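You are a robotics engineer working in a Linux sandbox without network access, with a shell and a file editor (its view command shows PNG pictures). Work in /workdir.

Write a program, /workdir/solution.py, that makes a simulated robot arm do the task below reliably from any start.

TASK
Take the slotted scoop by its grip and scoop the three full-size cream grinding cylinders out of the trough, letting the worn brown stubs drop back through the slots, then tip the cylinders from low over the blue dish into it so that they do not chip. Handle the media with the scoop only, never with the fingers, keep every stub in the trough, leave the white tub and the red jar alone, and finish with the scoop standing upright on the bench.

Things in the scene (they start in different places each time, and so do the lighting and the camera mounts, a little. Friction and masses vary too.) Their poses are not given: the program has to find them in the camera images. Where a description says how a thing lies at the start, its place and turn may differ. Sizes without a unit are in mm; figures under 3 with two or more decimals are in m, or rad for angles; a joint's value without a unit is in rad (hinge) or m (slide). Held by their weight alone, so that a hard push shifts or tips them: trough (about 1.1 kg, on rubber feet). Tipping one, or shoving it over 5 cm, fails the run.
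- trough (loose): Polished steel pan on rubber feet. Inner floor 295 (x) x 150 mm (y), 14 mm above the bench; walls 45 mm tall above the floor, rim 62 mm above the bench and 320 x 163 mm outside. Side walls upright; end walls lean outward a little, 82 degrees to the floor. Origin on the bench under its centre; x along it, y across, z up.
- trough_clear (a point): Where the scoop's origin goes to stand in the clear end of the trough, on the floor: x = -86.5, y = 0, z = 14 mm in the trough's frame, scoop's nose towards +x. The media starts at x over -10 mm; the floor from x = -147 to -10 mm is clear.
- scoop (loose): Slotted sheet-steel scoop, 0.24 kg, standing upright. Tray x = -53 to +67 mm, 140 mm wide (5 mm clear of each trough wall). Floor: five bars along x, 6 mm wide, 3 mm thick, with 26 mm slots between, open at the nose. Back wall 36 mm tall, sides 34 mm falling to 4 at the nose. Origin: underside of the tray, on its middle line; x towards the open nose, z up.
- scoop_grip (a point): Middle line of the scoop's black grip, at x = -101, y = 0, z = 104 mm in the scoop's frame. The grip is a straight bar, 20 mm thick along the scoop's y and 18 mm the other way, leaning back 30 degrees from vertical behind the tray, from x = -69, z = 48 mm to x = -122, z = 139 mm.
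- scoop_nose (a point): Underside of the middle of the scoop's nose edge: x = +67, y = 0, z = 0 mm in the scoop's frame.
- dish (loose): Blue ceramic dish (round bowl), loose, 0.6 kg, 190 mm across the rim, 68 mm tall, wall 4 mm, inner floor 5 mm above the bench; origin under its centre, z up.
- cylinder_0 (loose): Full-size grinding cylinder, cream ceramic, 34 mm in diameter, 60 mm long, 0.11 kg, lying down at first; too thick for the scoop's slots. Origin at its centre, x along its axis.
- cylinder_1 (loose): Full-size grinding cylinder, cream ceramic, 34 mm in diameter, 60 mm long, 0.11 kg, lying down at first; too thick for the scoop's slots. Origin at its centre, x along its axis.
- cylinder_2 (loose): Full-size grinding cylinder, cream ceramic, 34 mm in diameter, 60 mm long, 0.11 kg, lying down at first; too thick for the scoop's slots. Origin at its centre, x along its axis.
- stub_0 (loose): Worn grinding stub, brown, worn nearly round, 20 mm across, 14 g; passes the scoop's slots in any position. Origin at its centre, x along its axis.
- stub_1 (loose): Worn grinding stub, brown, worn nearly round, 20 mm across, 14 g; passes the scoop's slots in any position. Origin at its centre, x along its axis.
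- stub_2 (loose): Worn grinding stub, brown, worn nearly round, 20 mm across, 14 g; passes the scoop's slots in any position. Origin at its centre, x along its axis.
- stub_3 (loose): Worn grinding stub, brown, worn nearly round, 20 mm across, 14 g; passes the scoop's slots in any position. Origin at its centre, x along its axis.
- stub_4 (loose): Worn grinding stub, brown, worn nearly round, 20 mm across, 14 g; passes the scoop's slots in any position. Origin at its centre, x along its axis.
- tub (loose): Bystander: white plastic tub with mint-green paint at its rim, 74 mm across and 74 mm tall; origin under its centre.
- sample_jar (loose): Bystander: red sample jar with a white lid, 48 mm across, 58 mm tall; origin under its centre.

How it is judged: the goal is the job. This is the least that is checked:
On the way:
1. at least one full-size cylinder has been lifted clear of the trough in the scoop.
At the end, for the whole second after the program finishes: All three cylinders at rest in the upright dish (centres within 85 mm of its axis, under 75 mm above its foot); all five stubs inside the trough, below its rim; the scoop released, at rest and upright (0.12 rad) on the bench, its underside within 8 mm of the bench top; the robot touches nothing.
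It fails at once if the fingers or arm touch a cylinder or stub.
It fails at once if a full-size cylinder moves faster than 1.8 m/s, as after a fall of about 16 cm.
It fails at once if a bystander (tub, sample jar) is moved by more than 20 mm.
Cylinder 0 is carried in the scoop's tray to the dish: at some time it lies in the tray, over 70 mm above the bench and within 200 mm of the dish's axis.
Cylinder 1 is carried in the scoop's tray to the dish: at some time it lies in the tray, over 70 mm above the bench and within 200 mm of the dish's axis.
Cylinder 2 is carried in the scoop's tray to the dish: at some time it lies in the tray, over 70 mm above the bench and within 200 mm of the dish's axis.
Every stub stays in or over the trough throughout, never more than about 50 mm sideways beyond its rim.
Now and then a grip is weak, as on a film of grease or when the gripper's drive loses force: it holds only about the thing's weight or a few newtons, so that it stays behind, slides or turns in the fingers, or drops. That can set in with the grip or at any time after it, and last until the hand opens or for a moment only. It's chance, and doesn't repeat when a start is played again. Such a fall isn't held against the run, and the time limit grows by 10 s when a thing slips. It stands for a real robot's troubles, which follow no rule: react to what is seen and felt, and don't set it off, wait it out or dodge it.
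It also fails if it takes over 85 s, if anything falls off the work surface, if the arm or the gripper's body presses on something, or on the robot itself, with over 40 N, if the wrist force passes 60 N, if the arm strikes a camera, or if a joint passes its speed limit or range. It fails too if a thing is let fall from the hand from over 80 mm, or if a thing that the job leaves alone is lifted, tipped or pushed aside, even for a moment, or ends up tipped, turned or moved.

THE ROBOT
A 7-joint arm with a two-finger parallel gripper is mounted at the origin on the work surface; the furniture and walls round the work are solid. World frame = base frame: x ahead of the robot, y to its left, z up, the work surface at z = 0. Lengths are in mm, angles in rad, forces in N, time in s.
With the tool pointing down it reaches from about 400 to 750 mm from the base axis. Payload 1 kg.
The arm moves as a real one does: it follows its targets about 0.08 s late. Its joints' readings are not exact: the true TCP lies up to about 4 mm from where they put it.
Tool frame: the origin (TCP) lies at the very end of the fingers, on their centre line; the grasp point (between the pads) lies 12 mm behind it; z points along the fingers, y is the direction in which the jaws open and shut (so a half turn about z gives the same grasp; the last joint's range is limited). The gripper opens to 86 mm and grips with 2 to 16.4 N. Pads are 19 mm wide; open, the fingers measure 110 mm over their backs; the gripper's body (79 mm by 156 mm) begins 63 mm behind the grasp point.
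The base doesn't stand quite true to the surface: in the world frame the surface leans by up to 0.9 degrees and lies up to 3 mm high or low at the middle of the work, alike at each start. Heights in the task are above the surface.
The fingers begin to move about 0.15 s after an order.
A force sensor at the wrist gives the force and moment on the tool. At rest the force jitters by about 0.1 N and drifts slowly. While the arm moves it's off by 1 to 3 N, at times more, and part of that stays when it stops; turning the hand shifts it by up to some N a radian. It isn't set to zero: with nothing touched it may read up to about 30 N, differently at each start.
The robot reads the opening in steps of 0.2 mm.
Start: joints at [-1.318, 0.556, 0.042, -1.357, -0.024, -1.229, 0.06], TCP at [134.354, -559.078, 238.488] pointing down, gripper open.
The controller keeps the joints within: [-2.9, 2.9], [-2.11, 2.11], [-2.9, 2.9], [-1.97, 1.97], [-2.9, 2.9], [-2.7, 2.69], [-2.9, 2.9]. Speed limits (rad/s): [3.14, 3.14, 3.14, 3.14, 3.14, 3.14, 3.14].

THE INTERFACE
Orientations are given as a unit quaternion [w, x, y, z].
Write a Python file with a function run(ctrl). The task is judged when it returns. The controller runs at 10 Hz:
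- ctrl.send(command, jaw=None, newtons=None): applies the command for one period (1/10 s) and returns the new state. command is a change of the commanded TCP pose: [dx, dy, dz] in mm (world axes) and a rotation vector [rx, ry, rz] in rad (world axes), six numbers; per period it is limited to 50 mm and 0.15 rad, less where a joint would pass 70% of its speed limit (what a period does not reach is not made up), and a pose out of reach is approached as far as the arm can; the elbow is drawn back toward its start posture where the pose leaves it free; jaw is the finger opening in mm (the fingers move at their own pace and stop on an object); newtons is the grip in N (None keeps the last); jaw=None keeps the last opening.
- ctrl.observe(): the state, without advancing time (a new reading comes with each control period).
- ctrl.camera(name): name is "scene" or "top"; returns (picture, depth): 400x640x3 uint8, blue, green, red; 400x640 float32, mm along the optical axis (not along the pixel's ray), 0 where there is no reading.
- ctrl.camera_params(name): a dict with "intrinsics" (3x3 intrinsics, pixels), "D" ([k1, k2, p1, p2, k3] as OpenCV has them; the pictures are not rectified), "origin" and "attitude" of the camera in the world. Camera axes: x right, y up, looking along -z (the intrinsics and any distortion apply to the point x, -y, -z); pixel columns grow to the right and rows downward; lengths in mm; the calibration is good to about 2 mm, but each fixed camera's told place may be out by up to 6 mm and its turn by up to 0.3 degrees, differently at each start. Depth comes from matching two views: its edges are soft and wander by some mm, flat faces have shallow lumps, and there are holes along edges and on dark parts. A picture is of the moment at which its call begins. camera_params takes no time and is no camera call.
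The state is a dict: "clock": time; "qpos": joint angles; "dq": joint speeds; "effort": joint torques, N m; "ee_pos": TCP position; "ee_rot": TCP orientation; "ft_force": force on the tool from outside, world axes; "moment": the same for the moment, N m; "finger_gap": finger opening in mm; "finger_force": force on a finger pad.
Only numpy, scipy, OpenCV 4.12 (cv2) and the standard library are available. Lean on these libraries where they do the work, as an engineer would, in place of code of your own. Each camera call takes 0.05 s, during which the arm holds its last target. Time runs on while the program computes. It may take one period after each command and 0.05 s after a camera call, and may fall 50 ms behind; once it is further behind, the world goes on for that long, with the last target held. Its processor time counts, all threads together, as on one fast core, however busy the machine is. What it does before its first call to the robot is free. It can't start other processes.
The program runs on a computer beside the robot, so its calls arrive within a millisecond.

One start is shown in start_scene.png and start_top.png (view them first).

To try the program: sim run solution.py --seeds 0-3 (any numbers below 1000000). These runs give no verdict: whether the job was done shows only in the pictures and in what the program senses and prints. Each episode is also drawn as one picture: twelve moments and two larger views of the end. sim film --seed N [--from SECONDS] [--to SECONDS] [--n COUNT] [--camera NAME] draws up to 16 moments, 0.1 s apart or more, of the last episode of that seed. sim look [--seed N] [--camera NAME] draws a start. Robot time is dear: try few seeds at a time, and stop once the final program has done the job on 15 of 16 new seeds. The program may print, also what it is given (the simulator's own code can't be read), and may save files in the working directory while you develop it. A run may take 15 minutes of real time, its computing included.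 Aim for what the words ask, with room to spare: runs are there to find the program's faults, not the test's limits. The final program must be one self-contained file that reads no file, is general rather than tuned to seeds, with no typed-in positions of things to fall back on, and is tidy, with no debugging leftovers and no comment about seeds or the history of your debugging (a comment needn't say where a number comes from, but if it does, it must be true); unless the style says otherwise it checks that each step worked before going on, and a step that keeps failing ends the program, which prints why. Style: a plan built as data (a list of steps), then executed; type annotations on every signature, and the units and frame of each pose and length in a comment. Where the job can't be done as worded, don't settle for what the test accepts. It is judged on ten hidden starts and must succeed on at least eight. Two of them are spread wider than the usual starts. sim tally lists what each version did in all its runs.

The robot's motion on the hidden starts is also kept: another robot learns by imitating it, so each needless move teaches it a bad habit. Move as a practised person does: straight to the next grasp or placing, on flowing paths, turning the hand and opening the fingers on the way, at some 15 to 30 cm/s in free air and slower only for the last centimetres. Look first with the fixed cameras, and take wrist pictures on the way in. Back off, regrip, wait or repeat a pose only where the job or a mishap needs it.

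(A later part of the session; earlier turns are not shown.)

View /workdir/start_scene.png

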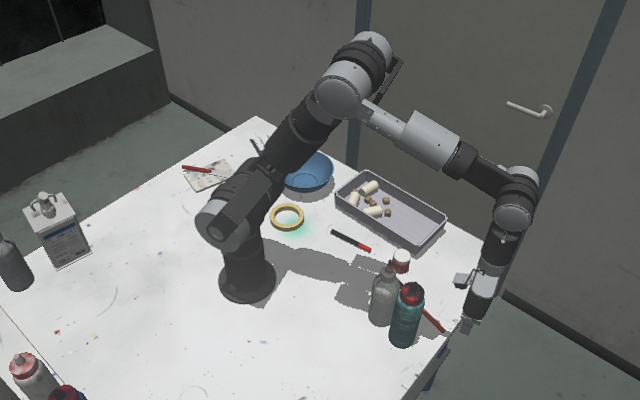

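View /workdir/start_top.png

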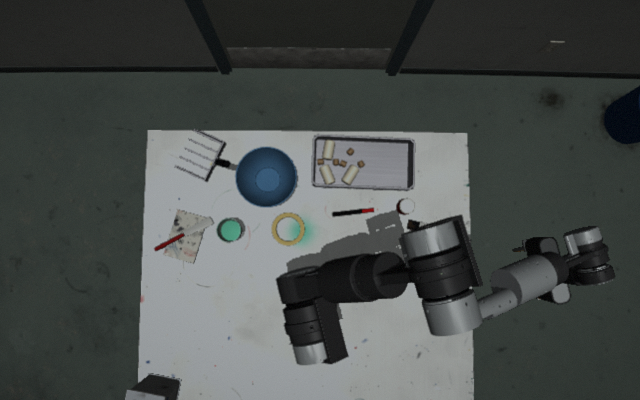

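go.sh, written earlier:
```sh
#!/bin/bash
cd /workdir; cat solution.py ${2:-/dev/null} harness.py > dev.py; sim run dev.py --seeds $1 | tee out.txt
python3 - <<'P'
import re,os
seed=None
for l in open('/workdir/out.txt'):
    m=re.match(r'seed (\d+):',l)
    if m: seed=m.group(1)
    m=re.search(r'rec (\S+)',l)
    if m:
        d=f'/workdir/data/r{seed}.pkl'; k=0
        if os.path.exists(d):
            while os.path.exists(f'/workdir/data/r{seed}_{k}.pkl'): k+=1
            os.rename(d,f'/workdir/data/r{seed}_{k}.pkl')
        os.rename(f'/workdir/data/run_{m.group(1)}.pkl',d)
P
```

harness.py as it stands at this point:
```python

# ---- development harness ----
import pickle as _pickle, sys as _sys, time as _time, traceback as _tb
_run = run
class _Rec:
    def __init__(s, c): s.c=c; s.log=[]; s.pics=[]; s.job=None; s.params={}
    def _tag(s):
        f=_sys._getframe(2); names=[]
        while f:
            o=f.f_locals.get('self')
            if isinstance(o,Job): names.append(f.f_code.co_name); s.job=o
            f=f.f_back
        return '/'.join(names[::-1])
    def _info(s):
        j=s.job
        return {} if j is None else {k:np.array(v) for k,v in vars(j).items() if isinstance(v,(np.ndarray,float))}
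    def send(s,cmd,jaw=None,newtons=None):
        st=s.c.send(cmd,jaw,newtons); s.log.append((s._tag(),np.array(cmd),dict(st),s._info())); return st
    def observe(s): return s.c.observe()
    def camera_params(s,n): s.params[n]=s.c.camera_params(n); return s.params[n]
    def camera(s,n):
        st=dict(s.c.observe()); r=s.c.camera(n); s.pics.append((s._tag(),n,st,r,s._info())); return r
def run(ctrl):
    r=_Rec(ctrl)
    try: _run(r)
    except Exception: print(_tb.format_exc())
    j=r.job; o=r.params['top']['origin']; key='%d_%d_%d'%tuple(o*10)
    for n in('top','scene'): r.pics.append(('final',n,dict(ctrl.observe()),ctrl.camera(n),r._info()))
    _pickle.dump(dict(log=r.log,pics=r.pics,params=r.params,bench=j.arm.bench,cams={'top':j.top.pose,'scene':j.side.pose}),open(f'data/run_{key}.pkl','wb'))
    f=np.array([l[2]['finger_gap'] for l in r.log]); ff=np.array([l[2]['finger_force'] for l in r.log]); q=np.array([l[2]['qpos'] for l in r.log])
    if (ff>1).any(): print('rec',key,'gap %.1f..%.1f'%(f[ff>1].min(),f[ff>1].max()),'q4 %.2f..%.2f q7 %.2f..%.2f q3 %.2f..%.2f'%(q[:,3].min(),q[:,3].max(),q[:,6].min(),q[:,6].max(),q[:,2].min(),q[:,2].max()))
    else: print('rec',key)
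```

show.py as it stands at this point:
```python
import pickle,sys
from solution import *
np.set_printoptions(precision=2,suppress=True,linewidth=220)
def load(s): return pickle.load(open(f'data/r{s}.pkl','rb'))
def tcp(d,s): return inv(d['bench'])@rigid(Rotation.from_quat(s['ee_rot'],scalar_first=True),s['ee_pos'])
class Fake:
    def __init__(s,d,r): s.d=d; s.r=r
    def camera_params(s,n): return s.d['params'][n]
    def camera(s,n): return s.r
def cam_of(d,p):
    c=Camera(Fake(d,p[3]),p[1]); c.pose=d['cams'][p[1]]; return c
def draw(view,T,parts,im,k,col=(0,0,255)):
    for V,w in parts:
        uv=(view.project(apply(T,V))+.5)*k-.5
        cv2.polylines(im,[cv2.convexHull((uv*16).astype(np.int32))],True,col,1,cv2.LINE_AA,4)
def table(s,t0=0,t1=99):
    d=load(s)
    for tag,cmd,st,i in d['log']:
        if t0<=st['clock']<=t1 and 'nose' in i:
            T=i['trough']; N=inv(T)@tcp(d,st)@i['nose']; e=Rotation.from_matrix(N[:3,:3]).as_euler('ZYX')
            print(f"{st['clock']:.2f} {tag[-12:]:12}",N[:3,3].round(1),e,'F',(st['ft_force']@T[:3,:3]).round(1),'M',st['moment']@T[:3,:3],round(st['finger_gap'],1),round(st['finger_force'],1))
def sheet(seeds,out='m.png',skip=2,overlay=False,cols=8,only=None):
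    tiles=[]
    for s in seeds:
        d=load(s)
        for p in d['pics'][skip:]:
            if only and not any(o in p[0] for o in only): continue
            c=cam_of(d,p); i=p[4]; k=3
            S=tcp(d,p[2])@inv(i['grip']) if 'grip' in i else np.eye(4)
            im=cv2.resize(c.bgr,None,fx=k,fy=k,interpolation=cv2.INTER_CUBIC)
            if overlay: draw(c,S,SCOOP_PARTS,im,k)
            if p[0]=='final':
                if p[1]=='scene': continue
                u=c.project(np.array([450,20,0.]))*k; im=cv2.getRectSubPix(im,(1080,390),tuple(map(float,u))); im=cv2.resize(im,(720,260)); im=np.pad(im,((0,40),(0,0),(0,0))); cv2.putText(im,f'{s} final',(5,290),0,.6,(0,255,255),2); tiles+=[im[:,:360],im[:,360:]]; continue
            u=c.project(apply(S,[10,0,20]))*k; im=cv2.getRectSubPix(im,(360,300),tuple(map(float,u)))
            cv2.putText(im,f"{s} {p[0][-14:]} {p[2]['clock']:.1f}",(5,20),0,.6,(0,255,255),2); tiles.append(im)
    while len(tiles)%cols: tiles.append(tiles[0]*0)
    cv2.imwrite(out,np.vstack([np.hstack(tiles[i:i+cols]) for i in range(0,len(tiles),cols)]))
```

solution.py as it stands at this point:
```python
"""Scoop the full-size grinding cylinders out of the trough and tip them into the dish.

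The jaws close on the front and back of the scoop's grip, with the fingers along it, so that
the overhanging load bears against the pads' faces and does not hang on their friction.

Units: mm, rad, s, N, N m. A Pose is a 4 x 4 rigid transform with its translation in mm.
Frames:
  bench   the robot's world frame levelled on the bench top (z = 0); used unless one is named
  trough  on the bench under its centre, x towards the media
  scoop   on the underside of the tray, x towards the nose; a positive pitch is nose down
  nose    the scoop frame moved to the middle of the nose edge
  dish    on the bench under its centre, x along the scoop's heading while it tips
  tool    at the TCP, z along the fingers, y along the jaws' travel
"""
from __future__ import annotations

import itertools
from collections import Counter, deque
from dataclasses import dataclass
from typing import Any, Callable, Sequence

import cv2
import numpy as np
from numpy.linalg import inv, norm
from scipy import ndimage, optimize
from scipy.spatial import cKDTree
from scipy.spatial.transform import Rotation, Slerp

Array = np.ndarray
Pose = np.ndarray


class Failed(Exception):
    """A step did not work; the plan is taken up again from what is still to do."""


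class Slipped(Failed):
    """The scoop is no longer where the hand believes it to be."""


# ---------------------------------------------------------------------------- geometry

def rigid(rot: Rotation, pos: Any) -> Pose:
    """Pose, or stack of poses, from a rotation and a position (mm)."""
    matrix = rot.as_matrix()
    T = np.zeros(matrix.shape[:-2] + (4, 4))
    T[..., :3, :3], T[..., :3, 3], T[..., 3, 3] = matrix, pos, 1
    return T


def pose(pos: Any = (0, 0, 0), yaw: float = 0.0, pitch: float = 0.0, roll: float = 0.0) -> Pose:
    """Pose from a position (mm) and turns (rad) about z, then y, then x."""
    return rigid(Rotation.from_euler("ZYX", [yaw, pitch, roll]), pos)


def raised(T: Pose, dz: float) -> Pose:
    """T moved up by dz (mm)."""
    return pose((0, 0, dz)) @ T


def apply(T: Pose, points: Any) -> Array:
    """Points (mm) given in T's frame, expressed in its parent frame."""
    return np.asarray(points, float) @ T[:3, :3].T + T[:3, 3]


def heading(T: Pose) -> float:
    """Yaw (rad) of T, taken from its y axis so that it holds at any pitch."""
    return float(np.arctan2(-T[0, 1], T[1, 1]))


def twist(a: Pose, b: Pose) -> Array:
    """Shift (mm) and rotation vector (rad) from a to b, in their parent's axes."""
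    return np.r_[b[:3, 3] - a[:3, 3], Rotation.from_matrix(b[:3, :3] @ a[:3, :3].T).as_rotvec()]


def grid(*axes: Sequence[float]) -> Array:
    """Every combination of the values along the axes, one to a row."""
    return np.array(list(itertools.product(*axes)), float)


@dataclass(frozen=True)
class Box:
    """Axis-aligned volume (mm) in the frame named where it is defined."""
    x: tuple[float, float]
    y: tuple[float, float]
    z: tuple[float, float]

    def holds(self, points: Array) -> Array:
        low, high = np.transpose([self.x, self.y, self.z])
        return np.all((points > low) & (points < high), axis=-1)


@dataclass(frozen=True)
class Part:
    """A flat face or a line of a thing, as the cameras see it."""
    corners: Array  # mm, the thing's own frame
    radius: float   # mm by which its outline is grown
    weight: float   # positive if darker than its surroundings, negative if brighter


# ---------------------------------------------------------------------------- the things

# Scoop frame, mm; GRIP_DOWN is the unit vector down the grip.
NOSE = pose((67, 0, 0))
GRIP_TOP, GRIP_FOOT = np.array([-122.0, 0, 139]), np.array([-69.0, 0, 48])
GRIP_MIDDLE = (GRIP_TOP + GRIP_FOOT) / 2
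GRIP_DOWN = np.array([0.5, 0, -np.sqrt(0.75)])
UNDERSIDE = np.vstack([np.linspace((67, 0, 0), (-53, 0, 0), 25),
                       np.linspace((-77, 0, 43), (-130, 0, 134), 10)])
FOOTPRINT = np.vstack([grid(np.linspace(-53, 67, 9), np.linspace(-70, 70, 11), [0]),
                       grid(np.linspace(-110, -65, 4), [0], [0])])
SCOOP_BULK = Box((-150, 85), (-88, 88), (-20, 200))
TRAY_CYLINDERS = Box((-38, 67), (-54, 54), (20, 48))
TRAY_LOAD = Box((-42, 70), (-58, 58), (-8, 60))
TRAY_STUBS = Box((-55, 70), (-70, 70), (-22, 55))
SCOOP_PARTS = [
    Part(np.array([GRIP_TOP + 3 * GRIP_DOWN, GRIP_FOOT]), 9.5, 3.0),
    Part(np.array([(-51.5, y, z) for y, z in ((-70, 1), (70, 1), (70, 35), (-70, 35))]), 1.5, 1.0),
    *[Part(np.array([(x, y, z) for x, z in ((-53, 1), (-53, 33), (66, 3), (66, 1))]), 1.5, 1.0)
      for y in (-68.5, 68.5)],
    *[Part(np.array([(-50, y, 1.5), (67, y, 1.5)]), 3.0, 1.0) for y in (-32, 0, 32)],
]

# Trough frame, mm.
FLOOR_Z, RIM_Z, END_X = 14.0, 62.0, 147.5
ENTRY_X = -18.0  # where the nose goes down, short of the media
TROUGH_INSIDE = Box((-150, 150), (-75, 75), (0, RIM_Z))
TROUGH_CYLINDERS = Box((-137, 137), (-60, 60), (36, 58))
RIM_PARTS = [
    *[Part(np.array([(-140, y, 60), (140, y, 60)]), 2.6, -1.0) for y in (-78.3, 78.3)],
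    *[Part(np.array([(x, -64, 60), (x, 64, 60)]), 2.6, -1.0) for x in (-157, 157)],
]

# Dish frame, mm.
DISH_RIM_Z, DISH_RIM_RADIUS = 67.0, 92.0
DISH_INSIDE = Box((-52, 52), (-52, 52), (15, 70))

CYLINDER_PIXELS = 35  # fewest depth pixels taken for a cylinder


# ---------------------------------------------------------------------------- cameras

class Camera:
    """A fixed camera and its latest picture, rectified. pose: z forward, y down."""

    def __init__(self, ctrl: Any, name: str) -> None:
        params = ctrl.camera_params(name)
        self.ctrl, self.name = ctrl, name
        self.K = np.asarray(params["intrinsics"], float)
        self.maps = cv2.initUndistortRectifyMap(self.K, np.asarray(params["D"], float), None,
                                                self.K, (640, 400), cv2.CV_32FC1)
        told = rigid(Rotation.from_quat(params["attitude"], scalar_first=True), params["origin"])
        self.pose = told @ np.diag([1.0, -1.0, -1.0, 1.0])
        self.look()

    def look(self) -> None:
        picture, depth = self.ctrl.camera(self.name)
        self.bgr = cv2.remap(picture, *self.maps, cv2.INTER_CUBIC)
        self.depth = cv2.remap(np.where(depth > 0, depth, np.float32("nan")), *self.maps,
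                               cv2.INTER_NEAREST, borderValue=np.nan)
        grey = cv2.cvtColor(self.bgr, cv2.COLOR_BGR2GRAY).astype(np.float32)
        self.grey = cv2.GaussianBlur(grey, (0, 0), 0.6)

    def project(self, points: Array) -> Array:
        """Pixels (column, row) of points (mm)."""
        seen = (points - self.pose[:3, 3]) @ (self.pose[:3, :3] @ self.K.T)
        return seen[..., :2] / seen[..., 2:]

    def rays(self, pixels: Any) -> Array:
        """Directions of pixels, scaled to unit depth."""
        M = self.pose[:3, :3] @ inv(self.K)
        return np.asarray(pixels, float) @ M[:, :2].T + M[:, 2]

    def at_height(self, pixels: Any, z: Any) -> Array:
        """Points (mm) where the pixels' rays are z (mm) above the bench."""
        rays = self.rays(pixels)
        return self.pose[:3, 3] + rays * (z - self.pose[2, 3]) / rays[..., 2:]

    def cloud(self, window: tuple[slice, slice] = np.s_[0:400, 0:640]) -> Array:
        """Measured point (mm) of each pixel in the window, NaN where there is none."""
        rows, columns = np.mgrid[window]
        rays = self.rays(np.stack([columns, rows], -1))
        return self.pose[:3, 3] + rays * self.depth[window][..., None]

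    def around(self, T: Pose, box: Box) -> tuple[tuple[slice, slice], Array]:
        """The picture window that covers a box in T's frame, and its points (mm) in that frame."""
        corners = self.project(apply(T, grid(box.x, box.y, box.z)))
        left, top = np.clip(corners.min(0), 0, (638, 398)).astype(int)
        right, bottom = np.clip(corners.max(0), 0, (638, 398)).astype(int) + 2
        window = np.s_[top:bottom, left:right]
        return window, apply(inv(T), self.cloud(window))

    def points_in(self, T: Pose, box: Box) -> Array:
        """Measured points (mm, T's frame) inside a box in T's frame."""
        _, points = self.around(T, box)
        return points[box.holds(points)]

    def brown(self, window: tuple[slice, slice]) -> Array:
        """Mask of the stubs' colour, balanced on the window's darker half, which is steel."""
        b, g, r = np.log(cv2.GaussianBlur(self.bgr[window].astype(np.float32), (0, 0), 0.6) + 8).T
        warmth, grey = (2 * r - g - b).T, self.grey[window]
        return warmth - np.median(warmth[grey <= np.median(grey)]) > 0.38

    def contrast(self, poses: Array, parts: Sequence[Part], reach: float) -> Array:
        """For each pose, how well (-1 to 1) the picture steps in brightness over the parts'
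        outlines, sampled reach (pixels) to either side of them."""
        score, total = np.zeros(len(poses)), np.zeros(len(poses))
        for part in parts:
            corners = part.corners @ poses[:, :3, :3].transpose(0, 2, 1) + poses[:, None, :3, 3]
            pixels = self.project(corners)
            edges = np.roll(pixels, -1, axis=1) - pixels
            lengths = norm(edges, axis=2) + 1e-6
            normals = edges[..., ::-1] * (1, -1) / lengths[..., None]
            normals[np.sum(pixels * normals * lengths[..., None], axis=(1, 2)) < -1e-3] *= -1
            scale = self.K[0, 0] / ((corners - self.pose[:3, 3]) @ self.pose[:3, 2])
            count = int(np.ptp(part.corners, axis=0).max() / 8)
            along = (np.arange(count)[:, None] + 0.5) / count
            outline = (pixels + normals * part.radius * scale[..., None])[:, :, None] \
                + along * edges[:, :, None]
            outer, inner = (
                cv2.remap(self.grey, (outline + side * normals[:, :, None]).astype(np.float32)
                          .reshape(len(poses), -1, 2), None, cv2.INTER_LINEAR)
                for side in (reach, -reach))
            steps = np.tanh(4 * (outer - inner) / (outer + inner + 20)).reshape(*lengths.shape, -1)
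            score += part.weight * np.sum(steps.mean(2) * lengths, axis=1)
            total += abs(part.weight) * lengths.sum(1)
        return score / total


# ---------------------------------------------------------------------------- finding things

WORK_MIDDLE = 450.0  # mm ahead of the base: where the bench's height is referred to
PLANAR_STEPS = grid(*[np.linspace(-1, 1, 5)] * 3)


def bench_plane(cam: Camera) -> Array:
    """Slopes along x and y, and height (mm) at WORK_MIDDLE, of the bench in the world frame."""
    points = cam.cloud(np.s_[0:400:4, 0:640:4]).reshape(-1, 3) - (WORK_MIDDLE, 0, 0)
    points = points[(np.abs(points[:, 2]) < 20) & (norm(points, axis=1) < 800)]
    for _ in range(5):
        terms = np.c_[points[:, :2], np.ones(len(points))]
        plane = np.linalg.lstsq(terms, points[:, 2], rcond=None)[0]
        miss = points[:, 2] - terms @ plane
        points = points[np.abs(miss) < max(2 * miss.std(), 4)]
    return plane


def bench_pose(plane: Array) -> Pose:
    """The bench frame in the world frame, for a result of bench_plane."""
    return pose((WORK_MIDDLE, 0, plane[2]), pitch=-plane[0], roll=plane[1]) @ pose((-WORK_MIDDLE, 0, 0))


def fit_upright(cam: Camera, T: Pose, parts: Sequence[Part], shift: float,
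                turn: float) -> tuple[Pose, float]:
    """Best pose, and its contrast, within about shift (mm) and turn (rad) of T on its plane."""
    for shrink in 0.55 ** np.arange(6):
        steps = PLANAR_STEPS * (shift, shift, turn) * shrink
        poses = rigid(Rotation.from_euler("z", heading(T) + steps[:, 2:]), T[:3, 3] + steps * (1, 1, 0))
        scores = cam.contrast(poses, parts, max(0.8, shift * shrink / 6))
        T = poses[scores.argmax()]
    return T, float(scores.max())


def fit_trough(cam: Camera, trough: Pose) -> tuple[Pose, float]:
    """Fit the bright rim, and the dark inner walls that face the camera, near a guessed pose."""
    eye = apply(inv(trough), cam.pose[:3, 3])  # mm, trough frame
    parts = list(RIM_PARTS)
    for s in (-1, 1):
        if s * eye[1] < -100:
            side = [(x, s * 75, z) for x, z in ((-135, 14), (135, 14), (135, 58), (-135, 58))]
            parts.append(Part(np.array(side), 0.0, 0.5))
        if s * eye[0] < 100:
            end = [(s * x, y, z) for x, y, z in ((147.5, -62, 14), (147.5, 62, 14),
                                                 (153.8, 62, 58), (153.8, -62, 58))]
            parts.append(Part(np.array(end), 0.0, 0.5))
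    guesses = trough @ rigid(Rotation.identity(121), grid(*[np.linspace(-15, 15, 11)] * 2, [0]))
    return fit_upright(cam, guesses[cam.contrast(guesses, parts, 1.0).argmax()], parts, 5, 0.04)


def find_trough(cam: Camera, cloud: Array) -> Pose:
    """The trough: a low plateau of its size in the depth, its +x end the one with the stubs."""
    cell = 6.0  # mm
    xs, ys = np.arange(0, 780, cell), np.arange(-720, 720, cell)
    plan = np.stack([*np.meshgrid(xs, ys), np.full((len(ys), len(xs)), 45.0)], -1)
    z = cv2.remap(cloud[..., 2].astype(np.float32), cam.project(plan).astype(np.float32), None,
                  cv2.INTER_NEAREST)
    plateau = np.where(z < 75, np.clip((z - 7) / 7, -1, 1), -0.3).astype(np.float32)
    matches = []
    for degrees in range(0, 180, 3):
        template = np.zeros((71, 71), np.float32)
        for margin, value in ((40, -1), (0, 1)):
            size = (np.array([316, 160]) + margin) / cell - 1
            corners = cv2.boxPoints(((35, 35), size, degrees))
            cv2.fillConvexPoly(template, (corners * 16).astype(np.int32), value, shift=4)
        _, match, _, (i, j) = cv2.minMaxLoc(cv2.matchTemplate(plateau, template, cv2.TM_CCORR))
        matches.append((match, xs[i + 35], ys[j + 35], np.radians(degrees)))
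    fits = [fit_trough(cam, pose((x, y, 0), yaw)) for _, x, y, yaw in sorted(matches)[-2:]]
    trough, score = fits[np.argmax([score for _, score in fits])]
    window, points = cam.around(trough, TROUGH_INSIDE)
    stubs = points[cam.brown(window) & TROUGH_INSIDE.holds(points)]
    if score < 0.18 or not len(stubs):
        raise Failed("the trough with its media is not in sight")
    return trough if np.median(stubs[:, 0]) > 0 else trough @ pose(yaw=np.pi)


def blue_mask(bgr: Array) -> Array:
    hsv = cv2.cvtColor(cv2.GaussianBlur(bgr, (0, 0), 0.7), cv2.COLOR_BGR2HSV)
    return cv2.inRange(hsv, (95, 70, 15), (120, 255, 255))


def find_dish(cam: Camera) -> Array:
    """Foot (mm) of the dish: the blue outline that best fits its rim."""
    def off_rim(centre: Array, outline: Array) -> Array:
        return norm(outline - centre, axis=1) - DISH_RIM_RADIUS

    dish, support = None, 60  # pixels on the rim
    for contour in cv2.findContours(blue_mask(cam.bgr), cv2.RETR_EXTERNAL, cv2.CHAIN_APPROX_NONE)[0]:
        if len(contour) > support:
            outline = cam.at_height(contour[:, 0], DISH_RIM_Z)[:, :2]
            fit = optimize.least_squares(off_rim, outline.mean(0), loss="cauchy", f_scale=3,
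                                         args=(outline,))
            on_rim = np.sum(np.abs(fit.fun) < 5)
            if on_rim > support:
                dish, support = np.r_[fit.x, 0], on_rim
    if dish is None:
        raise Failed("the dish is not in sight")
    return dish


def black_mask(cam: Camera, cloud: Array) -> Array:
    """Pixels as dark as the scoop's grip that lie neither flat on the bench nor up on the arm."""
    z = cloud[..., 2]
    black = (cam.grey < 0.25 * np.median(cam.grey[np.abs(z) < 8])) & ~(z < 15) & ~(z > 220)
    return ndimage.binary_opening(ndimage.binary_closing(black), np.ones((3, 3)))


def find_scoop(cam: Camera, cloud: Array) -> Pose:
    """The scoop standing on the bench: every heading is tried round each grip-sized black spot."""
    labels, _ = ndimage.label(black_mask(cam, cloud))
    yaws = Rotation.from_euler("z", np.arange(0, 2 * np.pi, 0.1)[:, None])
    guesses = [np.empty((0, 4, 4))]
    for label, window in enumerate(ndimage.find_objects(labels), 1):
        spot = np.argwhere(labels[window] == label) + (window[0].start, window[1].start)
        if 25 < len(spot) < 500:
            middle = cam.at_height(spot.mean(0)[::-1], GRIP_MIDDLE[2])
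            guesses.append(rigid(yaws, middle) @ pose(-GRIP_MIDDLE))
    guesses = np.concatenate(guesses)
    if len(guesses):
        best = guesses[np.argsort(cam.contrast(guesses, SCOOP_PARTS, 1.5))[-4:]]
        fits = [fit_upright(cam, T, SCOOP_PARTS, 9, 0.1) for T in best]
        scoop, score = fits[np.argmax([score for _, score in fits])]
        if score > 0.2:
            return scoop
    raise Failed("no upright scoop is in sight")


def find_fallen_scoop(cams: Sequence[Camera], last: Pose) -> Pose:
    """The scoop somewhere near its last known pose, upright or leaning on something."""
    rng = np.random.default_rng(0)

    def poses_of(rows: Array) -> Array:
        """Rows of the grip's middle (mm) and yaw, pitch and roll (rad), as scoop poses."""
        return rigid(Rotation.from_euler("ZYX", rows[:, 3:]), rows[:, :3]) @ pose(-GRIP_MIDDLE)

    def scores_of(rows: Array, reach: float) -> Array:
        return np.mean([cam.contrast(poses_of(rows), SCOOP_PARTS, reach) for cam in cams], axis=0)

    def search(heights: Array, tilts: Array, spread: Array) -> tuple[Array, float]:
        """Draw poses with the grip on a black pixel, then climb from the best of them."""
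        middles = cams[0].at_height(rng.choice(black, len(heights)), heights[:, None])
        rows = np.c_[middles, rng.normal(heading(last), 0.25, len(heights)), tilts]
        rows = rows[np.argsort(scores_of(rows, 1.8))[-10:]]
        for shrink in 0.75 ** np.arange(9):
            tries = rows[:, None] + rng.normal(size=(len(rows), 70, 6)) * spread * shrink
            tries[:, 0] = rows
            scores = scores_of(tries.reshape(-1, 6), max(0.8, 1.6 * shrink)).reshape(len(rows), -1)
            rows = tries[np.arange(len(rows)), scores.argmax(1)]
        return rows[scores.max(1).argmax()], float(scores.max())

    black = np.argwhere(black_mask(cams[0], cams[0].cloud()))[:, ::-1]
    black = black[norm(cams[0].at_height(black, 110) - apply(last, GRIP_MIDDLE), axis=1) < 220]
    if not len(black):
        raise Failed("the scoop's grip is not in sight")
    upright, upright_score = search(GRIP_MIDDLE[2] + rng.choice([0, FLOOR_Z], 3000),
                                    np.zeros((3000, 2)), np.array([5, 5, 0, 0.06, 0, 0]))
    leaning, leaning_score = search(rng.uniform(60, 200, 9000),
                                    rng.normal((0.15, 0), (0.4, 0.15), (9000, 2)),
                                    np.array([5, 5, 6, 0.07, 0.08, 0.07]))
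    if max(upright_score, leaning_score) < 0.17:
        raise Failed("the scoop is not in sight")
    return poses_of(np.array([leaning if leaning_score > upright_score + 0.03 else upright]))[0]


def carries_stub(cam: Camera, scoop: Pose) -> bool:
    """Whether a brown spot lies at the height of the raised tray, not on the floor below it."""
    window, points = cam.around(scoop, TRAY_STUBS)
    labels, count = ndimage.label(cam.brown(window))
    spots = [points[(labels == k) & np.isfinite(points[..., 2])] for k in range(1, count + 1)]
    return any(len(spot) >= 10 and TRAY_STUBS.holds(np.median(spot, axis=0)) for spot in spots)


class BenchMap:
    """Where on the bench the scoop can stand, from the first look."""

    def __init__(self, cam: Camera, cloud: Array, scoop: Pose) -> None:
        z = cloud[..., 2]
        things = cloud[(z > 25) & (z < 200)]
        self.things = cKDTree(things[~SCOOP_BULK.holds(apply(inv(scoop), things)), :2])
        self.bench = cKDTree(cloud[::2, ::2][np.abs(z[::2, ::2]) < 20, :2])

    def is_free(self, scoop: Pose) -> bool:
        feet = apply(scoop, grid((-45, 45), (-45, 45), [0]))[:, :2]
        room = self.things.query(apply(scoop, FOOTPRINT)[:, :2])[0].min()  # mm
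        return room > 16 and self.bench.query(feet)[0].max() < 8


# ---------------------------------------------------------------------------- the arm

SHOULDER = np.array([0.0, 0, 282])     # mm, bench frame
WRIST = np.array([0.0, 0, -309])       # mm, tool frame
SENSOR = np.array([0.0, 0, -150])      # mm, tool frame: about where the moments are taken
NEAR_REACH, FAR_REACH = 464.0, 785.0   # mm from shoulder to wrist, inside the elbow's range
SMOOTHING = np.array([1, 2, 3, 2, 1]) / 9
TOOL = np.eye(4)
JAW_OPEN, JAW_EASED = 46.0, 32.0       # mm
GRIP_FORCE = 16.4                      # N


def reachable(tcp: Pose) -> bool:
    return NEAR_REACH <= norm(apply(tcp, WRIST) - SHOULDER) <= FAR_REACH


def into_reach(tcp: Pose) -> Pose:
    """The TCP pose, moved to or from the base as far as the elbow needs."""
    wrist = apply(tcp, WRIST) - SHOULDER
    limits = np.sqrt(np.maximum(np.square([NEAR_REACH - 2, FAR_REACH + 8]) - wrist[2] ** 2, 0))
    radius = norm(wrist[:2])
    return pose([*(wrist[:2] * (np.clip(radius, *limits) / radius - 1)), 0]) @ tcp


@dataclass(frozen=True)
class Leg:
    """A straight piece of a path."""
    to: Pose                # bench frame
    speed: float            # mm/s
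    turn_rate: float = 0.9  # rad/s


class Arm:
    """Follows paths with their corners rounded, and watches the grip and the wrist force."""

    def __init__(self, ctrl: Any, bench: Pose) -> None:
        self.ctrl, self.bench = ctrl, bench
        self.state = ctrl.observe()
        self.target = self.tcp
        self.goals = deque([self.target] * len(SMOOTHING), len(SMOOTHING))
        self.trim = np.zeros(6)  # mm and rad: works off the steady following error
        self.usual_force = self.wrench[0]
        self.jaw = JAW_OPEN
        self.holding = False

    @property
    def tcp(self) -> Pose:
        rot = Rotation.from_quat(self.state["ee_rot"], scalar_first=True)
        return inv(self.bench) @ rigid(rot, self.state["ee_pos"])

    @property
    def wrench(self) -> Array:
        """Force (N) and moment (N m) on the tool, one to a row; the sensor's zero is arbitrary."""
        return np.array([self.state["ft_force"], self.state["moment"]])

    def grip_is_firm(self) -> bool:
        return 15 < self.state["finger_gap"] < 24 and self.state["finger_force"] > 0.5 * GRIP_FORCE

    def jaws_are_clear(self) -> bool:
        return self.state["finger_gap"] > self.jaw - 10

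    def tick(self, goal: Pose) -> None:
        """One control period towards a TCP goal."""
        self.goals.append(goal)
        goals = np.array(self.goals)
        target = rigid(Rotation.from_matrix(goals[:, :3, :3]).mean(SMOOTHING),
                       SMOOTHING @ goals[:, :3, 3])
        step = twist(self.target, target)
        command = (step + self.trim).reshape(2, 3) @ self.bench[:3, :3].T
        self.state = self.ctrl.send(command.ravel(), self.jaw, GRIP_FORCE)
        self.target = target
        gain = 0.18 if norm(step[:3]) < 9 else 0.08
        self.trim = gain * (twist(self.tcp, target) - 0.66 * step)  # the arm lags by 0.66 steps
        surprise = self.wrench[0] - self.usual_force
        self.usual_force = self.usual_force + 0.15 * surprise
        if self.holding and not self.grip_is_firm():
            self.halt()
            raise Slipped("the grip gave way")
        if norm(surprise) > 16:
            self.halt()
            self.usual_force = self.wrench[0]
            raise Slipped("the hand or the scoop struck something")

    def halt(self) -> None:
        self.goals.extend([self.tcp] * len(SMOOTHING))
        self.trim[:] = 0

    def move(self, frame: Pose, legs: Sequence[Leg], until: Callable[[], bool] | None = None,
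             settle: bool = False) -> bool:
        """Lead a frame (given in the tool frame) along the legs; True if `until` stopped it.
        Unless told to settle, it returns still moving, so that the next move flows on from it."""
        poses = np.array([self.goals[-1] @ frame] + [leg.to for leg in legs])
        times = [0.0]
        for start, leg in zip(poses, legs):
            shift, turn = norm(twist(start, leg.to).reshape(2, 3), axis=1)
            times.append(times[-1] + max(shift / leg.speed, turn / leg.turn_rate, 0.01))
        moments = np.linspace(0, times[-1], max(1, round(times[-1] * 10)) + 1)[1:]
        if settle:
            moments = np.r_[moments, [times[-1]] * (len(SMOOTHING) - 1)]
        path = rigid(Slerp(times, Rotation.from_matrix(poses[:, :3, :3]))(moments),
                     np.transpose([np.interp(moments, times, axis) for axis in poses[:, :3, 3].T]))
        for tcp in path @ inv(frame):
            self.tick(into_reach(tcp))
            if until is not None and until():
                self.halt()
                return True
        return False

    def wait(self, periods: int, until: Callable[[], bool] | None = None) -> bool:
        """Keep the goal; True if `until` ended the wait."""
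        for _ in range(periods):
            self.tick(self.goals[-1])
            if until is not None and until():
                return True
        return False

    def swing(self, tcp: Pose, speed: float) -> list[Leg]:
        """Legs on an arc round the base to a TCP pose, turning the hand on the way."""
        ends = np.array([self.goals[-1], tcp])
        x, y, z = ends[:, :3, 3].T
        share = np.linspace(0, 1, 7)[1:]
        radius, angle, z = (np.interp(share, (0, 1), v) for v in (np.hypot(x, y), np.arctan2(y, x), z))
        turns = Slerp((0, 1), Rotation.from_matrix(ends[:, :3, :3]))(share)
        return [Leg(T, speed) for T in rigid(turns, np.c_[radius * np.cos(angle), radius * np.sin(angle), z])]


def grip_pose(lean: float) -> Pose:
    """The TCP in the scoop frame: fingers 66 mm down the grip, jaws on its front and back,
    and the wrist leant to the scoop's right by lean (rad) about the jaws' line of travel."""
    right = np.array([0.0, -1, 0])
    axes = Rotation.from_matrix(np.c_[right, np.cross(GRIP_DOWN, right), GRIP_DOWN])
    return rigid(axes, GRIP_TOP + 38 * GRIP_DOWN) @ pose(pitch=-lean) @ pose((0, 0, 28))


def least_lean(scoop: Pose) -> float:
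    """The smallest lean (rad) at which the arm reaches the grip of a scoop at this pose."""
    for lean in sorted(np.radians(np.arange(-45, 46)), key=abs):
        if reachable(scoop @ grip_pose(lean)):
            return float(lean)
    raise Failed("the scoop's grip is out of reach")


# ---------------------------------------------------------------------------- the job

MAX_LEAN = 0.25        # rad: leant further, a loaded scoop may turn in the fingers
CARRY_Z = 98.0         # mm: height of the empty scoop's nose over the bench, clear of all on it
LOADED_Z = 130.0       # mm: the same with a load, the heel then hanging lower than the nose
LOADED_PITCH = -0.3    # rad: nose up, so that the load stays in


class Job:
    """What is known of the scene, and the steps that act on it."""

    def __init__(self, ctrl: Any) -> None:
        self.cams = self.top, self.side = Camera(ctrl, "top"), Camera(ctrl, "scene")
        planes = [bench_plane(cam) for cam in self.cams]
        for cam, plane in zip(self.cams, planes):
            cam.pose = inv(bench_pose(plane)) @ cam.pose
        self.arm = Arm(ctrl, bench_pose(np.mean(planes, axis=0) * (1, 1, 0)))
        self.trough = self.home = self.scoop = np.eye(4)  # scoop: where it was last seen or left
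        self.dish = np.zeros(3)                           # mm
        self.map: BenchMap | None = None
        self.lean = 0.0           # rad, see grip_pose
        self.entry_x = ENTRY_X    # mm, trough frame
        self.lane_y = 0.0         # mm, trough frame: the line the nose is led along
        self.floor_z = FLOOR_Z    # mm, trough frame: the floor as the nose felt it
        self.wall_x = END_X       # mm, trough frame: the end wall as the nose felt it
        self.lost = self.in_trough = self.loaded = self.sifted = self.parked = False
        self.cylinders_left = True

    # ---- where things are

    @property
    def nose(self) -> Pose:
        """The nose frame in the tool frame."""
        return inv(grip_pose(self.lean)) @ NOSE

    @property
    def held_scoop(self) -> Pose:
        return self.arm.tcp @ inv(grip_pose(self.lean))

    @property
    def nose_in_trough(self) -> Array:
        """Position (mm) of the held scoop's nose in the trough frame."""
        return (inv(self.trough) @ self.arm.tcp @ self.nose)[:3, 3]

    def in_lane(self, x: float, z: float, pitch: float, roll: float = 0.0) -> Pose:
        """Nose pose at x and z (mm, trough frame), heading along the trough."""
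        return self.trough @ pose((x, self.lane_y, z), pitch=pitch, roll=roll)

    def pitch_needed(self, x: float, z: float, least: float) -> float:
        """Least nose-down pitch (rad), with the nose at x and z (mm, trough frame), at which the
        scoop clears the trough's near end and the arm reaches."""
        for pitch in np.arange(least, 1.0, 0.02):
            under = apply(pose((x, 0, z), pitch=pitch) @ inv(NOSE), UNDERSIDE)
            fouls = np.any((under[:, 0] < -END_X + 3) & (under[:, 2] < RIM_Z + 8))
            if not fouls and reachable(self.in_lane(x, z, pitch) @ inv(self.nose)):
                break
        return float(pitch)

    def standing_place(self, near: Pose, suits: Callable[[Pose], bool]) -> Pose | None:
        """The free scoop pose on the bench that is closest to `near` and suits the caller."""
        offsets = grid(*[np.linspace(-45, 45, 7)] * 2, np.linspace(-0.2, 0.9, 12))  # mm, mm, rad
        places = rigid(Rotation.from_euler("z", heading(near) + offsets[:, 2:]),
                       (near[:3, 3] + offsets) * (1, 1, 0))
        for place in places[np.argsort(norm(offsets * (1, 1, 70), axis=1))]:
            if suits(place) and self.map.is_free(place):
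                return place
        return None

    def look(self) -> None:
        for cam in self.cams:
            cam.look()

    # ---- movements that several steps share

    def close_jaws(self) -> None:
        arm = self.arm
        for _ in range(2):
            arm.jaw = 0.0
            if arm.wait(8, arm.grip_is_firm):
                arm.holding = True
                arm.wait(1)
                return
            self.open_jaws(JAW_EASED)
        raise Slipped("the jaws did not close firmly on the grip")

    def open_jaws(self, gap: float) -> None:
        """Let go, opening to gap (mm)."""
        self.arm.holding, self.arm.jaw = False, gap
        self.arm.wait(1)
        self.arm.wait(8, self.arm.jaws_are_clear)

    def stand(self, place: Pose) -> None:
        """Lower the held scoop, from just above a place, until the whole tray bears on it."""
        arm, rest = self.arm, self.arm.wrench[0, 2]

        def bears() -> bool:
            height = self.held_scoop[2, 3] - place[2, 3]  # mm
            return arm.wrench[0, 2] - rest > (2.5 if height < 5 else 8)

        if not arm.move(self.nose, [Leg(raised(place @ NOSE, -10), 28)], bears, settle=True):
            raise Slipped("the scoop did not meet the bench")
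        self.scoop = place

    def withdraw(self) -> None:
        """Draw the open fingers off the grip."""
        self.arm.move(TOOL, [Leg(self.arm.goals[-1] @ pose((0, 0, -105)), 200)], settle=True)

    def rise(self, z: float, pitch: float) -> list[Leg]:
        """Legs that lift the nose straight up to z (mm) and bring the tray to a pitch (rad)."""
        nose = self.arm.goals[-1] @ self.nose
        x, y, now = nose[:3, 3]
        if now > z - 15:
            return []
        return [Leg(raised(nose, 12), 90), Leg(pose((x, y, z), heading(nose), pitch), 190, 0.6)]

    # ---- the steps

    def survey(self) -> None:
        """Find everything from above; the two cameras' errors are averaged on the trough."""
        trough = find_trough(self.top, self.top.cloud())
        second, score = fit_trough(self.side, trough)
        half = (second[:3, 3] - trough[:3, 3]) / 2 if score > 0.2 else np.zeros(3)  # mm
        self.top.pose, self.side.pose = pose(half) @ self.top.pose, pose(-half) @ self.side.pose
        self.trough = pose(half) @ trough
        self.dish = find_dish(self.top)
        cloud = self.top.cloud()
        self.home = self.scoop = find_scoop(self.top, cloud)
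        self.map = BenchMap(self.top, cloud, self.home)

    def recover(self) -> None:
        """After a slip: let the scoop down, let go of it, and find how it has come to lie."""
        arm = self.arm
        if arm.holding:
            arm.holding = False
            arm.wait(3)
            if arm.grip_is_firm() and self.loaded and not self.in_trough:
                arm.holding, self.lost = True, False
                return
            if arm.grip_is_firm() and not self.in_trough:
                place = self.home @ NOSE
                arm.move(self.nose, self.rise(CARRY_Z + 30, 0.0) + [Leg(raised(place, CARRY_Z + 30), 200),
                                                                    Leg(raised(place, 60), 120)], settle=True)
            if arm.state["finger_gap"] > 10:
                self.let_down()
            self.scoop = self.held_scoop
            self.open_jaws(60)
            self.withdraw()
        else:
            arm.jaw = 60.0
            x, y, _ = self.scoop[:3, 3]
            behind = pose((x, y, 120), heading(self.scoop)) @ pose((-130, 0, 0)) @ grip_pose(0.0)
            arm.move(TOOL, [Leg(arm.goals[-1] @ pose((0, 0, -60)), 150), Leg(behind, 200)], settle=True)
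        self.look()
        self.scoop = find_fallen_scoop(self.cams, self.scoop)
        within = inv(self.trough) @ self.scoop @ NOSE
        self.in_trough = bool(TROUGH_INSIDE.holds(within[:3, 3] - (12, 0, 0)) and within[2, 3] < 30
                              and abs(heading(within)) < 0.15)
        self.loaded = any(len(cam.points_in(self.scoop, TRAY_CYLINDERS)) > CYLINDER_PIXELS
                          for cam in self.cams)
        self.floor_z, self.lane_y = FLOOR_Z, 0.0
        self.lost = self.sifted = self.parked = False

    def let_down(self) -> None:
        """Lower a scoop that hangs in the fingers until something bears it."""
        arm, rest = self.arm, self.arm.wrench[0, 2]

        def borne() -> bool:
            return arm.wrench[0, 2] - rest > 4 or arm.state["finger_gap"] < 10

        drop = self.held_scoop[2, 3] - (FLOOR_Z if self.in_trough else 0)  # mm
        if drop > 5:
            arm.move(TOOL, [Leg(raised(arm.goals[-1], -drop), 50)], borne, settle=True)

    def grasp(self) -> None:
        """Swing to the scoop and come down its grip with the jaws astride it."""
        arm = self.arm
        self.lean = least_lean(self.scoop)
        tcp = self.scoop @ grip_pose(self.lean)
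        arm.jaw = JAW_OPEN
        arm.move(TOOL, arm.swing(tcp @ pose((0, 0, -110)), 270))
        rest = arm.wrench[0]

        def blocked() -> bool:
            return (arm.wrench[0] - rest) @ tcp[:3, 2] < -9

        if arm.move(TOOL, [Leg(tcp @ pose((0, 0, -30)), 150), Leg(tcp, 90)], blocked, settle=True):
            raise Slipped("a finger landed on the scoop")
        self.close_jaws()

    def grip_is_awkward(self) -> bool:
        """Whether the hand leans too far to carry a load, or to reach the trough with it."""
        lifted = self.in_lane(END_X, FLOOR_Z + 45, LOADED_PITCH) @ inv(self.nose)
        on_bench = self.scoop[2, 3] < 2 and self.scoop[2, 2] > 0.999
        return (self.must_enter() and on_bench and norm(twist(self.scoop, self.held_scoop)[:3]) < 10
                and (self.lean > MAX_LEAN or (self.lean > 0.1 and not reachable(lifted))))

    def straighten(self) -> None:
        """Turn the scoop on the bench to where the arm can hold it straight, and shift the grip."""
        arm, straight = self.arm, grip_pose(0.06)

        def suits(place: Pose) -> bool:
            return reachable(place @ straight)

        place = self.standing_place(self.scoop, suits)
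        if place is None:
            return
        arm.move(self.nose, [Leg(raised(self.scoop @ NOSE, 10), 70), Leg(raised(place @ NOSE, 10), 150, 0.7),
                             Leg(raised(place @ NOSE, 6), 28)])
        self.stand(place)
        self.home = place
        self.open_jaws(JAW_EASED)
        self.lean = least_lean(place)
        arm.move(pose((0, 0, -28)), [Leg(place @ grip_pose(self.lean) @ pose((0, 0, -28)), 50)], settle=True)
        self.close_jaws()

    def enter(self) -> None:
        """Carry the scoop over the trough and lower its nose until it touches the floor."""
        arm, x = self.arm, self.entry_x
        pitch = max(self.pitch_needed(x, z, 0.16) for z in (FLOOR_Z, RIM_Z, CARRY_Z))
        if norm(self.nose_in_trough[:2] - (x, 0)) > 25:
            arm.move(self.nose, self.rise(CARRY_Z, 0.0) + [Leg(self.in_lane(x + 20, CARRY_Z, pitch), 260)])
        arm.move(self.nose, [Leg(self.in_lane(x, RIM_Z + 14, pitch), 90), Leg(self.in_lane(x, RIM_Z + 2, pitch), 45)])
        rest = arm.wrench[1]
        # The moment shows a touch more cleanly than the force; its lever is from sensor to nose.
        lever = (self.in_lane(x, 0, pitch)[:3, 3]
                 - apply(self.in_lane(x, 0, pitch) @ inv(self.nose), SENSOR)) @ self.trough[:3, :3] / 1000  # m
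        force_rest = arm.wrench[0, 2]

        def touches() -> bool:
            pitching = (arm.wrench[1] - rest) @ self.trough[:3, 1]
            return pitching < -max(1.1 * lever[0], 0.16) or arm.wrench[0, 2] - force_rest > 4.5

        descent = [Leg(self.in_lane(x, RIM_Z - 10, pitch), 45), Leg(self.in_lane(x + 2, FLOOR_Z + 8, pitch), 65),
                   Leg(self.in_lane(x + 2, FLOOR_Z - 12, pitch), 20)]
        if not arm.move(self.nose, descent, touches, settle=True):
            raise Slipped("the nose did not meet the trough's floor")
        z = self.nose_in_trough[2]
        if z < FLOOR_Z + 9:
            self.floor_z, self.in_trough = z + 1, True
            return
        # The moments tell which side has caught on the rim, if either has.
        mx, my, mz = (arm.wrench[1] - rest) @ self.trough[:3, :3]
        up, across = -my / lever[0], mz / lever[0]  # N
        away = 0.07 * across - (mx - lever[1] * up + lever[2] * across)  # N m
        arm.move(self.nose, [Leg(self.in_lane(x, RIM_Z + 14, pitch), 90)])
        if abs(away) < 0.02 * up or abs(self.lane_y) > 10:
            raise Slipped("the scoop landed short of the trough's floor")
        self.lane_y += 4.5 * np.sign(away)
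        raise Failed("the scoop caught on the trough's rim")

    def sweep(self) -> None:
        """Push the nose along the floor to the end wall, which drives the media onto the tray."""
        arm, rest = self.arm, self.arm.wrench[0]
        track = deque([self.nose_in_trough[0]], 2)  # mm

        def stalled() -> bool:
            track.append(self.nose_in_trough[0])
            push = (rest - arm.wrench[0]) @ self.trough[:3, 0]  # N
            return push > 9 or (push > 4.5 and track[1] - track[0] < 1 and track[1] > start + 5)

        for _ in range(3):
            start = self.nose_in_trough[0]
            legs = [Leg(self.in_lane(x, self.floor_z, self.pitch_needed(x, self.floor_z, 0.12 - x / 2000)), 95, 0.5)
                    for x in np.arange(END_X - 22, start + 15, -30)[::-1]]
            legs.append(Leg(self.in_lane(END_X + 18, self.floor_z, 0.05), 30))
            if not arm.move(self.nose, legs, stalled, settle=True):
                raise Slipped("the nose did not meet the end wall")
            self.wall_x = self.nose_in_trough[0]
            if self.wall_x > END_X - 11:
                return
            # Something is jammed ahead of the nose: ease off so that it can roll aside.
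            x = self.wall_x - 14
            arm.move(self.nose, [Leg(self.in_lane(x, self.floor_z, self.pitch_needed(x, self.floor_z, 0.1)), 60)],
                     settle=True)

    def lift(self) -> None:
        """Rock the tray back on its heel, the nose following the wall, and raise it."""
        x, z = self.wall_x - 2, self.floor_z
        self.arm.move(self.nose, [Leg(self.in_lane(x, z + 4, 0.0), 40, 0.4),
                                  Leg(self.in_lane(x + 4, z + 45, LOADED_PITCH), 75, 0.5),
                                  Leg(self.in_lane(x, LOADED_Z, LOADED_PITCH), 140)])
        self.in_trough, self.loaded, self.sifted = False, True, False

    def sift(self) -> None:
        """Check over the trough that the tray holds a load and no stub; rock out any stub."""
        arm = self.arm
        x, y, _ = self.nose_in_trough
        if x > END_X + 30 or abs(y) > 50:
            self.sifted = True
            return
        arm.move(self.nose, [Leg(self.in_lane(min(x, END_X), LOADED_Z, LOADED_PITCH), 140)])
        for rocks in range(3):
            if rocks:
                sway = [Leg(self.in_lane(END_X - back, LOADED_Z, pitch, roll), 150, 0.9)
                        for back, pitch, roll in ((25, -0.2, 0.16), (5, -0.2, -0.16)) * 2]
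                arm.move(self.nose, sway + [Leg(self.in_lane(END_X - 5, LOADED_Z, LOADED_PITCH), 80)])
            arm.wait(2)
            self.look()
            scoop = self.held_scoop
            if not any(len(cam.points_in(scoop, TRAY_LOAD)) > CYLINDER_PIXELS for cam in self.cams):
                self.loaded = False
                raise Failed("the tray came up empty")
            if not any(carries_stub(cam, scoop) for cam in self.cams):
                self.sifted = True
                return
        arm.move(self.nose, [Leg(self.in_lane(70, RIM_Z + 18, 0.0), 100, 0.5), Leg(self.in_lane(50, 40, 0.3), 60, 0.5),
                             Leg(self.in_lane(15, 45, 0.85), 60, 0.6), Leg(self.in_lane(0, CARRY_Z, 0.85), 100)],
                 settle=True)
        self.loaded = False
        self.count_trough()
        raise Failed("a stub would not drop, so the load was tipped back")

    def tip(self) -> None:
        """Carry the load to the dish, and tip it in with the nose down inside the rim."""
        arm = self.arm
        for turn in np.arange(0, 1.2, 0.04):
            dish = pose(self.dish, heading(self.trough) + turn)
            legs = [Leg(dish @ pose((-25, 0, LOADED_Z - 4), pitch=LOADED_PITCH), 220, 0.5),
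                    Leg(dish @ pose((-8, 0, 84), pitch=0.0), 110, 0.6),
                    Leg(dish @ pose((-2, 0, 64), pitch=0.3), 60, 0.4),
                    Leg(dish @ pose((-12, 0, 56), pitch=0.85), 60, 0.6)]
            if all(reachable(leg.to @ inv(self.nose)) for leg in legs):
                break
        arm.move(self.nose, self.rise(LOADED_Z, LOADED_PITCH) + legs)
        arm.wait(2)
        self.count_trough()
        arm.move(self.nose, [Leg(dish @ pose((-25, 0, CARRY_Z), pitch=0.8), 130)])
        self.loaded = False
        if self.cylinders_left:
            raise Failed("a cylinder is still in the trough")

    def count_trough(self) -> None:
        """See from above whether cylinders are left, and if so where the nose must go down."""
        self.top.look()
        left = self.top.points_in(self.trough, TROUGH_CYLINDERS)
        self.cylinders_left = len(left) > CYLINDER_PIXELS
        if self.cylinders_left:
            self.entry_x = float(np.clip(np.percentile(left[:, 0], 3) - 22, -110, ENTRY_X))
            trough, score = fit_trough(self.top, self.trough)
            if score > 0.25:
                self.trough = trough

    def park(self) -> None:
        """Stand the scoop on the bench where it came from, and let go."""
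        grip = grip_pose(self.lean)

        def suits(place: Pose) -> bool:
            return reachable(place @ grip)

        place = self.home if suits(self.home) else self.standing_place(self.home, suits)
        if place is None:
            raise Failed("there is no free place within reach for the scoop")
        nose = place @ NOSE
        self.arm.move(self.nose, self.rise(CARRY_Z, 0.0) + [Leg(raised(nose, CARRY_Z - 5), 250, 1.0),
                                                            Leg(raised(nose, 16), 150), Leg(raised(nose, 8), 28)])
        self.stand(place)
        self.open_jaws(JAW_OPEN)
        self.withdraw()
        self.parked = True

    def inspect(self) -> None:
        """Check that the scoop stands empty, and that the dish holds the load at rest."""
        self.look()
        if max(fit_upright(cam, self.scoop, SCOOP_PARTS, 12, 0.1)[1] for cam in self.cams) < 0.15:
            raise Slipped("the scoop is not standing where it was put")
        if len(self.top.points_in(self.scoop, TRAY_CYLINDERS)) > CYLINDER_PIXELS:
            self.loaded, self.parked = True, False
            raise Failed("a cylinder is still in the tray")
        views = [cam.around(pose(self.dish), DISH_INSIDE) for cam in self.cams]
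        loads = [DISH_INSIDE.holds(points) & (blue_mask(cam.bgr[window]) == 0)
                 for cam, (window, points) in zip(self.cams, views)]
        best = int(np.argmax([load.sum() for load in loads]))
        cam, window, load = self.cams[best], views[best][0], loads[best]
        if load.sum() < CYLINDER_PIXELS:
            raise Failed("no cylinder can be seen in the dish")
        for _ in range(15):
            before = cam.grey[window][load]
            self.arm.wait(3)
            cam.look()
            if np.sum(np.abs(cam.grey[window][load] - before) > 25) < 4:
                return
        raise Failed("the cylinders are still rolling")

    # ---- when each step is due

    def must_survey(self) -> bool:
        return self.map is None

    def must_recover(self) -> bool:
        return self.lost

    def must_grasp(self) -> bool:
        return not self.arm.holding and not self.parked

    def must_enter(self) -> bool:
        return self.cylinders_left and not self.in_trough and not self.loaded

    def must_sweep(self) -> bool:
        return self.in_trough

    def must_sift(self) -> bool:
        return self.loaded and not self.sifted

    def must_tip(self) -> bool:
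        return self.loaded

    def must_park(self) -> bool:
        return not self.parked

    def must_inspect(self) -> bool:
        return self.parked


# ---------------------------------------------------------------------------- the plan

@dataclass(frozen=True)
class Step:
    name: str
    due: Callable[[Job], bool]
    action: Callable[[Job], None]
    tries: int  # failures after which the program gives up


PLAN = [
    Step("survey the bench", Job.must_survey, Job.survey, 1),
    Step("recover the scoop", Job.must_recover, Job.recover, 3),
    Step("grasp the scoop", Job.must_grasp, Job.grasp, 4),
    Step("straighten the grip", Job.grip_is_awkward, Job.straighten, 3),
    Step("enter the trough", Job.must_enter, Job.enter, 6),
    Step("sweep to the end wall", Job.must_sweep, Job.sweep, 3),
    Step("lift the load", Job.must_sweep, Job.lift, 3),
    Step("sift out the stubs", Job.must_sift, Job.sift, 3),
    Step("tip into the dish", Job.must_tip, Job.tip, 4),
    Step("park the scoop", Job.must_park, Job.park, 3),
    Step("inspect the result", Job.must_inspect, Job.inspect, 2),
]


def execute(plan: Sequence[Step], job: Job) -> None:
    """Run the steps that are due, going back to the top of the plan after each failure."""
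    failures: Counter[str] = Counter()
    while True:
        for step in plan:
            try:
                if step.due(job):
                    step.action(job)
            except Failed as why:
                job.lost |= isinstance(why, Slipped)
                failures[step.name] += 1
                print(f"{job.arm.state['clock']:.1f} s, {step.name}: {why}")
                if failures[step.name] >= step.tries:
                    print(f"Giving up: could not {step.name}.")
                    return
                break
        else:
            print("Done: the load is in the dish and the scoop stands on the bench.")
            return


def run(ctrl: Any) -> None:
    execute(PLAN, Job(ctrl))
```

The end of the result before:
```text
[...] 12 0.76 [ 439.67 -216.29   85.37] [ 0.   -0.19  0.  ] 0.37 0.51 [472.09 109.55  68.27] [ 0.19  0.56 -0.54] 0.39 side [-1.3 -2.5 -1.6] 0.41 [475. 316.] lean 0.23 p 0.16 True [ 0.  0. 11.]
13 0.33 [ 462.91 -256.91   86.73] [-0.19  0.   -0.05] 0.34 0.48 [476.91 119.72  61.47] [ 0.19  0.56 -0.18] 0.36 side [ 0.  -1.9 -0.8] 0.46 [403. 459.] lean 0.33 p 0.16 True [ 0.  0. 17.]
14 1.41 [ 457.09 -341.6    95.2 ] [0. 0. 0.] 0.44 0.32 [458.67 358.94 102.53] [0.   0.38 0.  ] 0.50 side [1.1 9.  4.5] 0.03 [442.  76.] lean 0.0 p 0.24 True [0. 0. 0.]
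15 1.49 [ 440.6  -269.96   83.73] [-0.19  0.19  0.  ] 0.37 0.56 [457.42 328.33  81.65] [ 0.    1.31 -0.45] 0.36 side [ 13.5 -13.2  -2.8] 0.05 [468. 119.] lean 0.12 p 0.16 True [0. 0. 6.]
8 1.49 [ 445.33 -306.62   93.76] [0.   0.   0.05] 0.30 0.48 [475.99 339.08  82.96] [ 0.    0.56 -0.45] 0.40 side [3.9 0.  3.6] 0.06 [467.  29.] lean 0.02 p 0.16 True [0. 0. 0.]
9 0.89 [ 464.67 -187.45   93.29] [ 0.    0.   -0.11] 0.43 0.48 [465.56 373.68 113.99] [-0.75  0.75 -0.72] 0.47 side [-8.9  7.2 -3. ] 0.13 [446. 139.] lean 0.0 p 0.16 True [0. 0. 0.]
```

```bash
cd /workdir; sed -i 's/^MAX_LEAN = 0.25 /MAX_LEAN = 0.28 /' solution.py
python3 - <<'E'
s=open('harness.py').read()
s=s.replace("return {} if j is None else {k:np.array(v) for k,v in vars(j).items() if isinstance(v,(np.ndarray,float))}",
"if j is None or not hasattr(j,'lean'): return {}\n        return dict({k:np.array(v) for k,v in vars(j).items() if isinstance(v,(np.ndarray,float))},grip=_grip(j.lean),nose=inv(_grip(j.lean))@NOSE)")
s=s.replace("_run = run","_run = run\nimport functools\n_grip=functools.lru_cache(None)(grip_pose)")
s=s.replace("if (ff>1).any(): print(","print('lean %.2f floor %.1f wall %.1f lane %.1f'%(j.lean,j.floor_z,j.wall_x,j.lane_y),end=' ')\n    if (ff>1).any(): print(")
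open('harness.py','w').write(s)
s=open('show.py').read()
s=s.replace("""    for V,w in parts:
        uv=(view.project(apply(T,V))+.5)*k-.5
        cv2.polylines(im,[cv2.convexHull((uv*16).astype(np.int32))]""","""    for p in parts:
        uv=(view.project(apply(T,p.corners))+.5)*k-.5
        cv2.polylines(im,[(uv*16).astype(np.int32)]""")
open('show.py','w').write(s)
E
sed -i 's#| tee out.txt#> out.txt; grep -v "drawn\\|printed" out.txt | sed "s/(forces.*limit)//"#' go.sh; ./go.sh 5,11,13,14
```

```text
seed 5: ran (27.57 s, 0.77 s of it while the program computed)
  peaks : {'wrist_N': 11.44, 'joint_speed': 0.37}
    Done: the load is in the dish and the scoop stands on the bench.
    lean 0.05 floor 17.0 wall 146.3 lane 0.0 rec 1971_265_14170 gap 17.9..19.1 q4 -1.92..-0.86 q7 -0.74..0.58 q3 0.00..0.44
seed 11: ran (26.67 s, 0.88 s of it while the program computed)
  peaks : {'wrist_N': 12.5, 'joint_speed': 0.32}
    Done: the load is in the dish and the scoop stands on the bench.
    lean 0.07 floor 17.3 wall 145.0 lane 0.0 rec 1980_248_13884 gap 17.7..19.8 q4 -1.92..-1.33 q7 -0.74..0.69 q3 -0.01..0.43
seed 13: ran (26.58 s, 0.58 s of it while the program computed)
  peaks : {'wrist_N': 13.41, 'joint_speed': 0.52}
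    Done: the load is in the dish and the scoop stands on the bench.
    lean 0.05 floor 17.3 wall 147.0 lane 0.0 rec 2208_124_13970 gap 17.9..21.2 q4 -1.93..-0.96 q7 -0.72..0.88 q3 -0.06..0.39
seed 14: ran (25.74 s, 0.64 s of it while the program computed)
  peaks : {'wrist_N': 7.65, 'joint_speed': 0.29}
    Done: the load is in the dish and the scoop stands on the bench.
    lean 0.00 floor 12.9 wall 144.3 lane 0.0 rec 1968_221_13884 gap 17.9..19.8 q4 -1.83..-0.62 q7 -0.85..0.41 q3 -0.04..0.48
4 run
```

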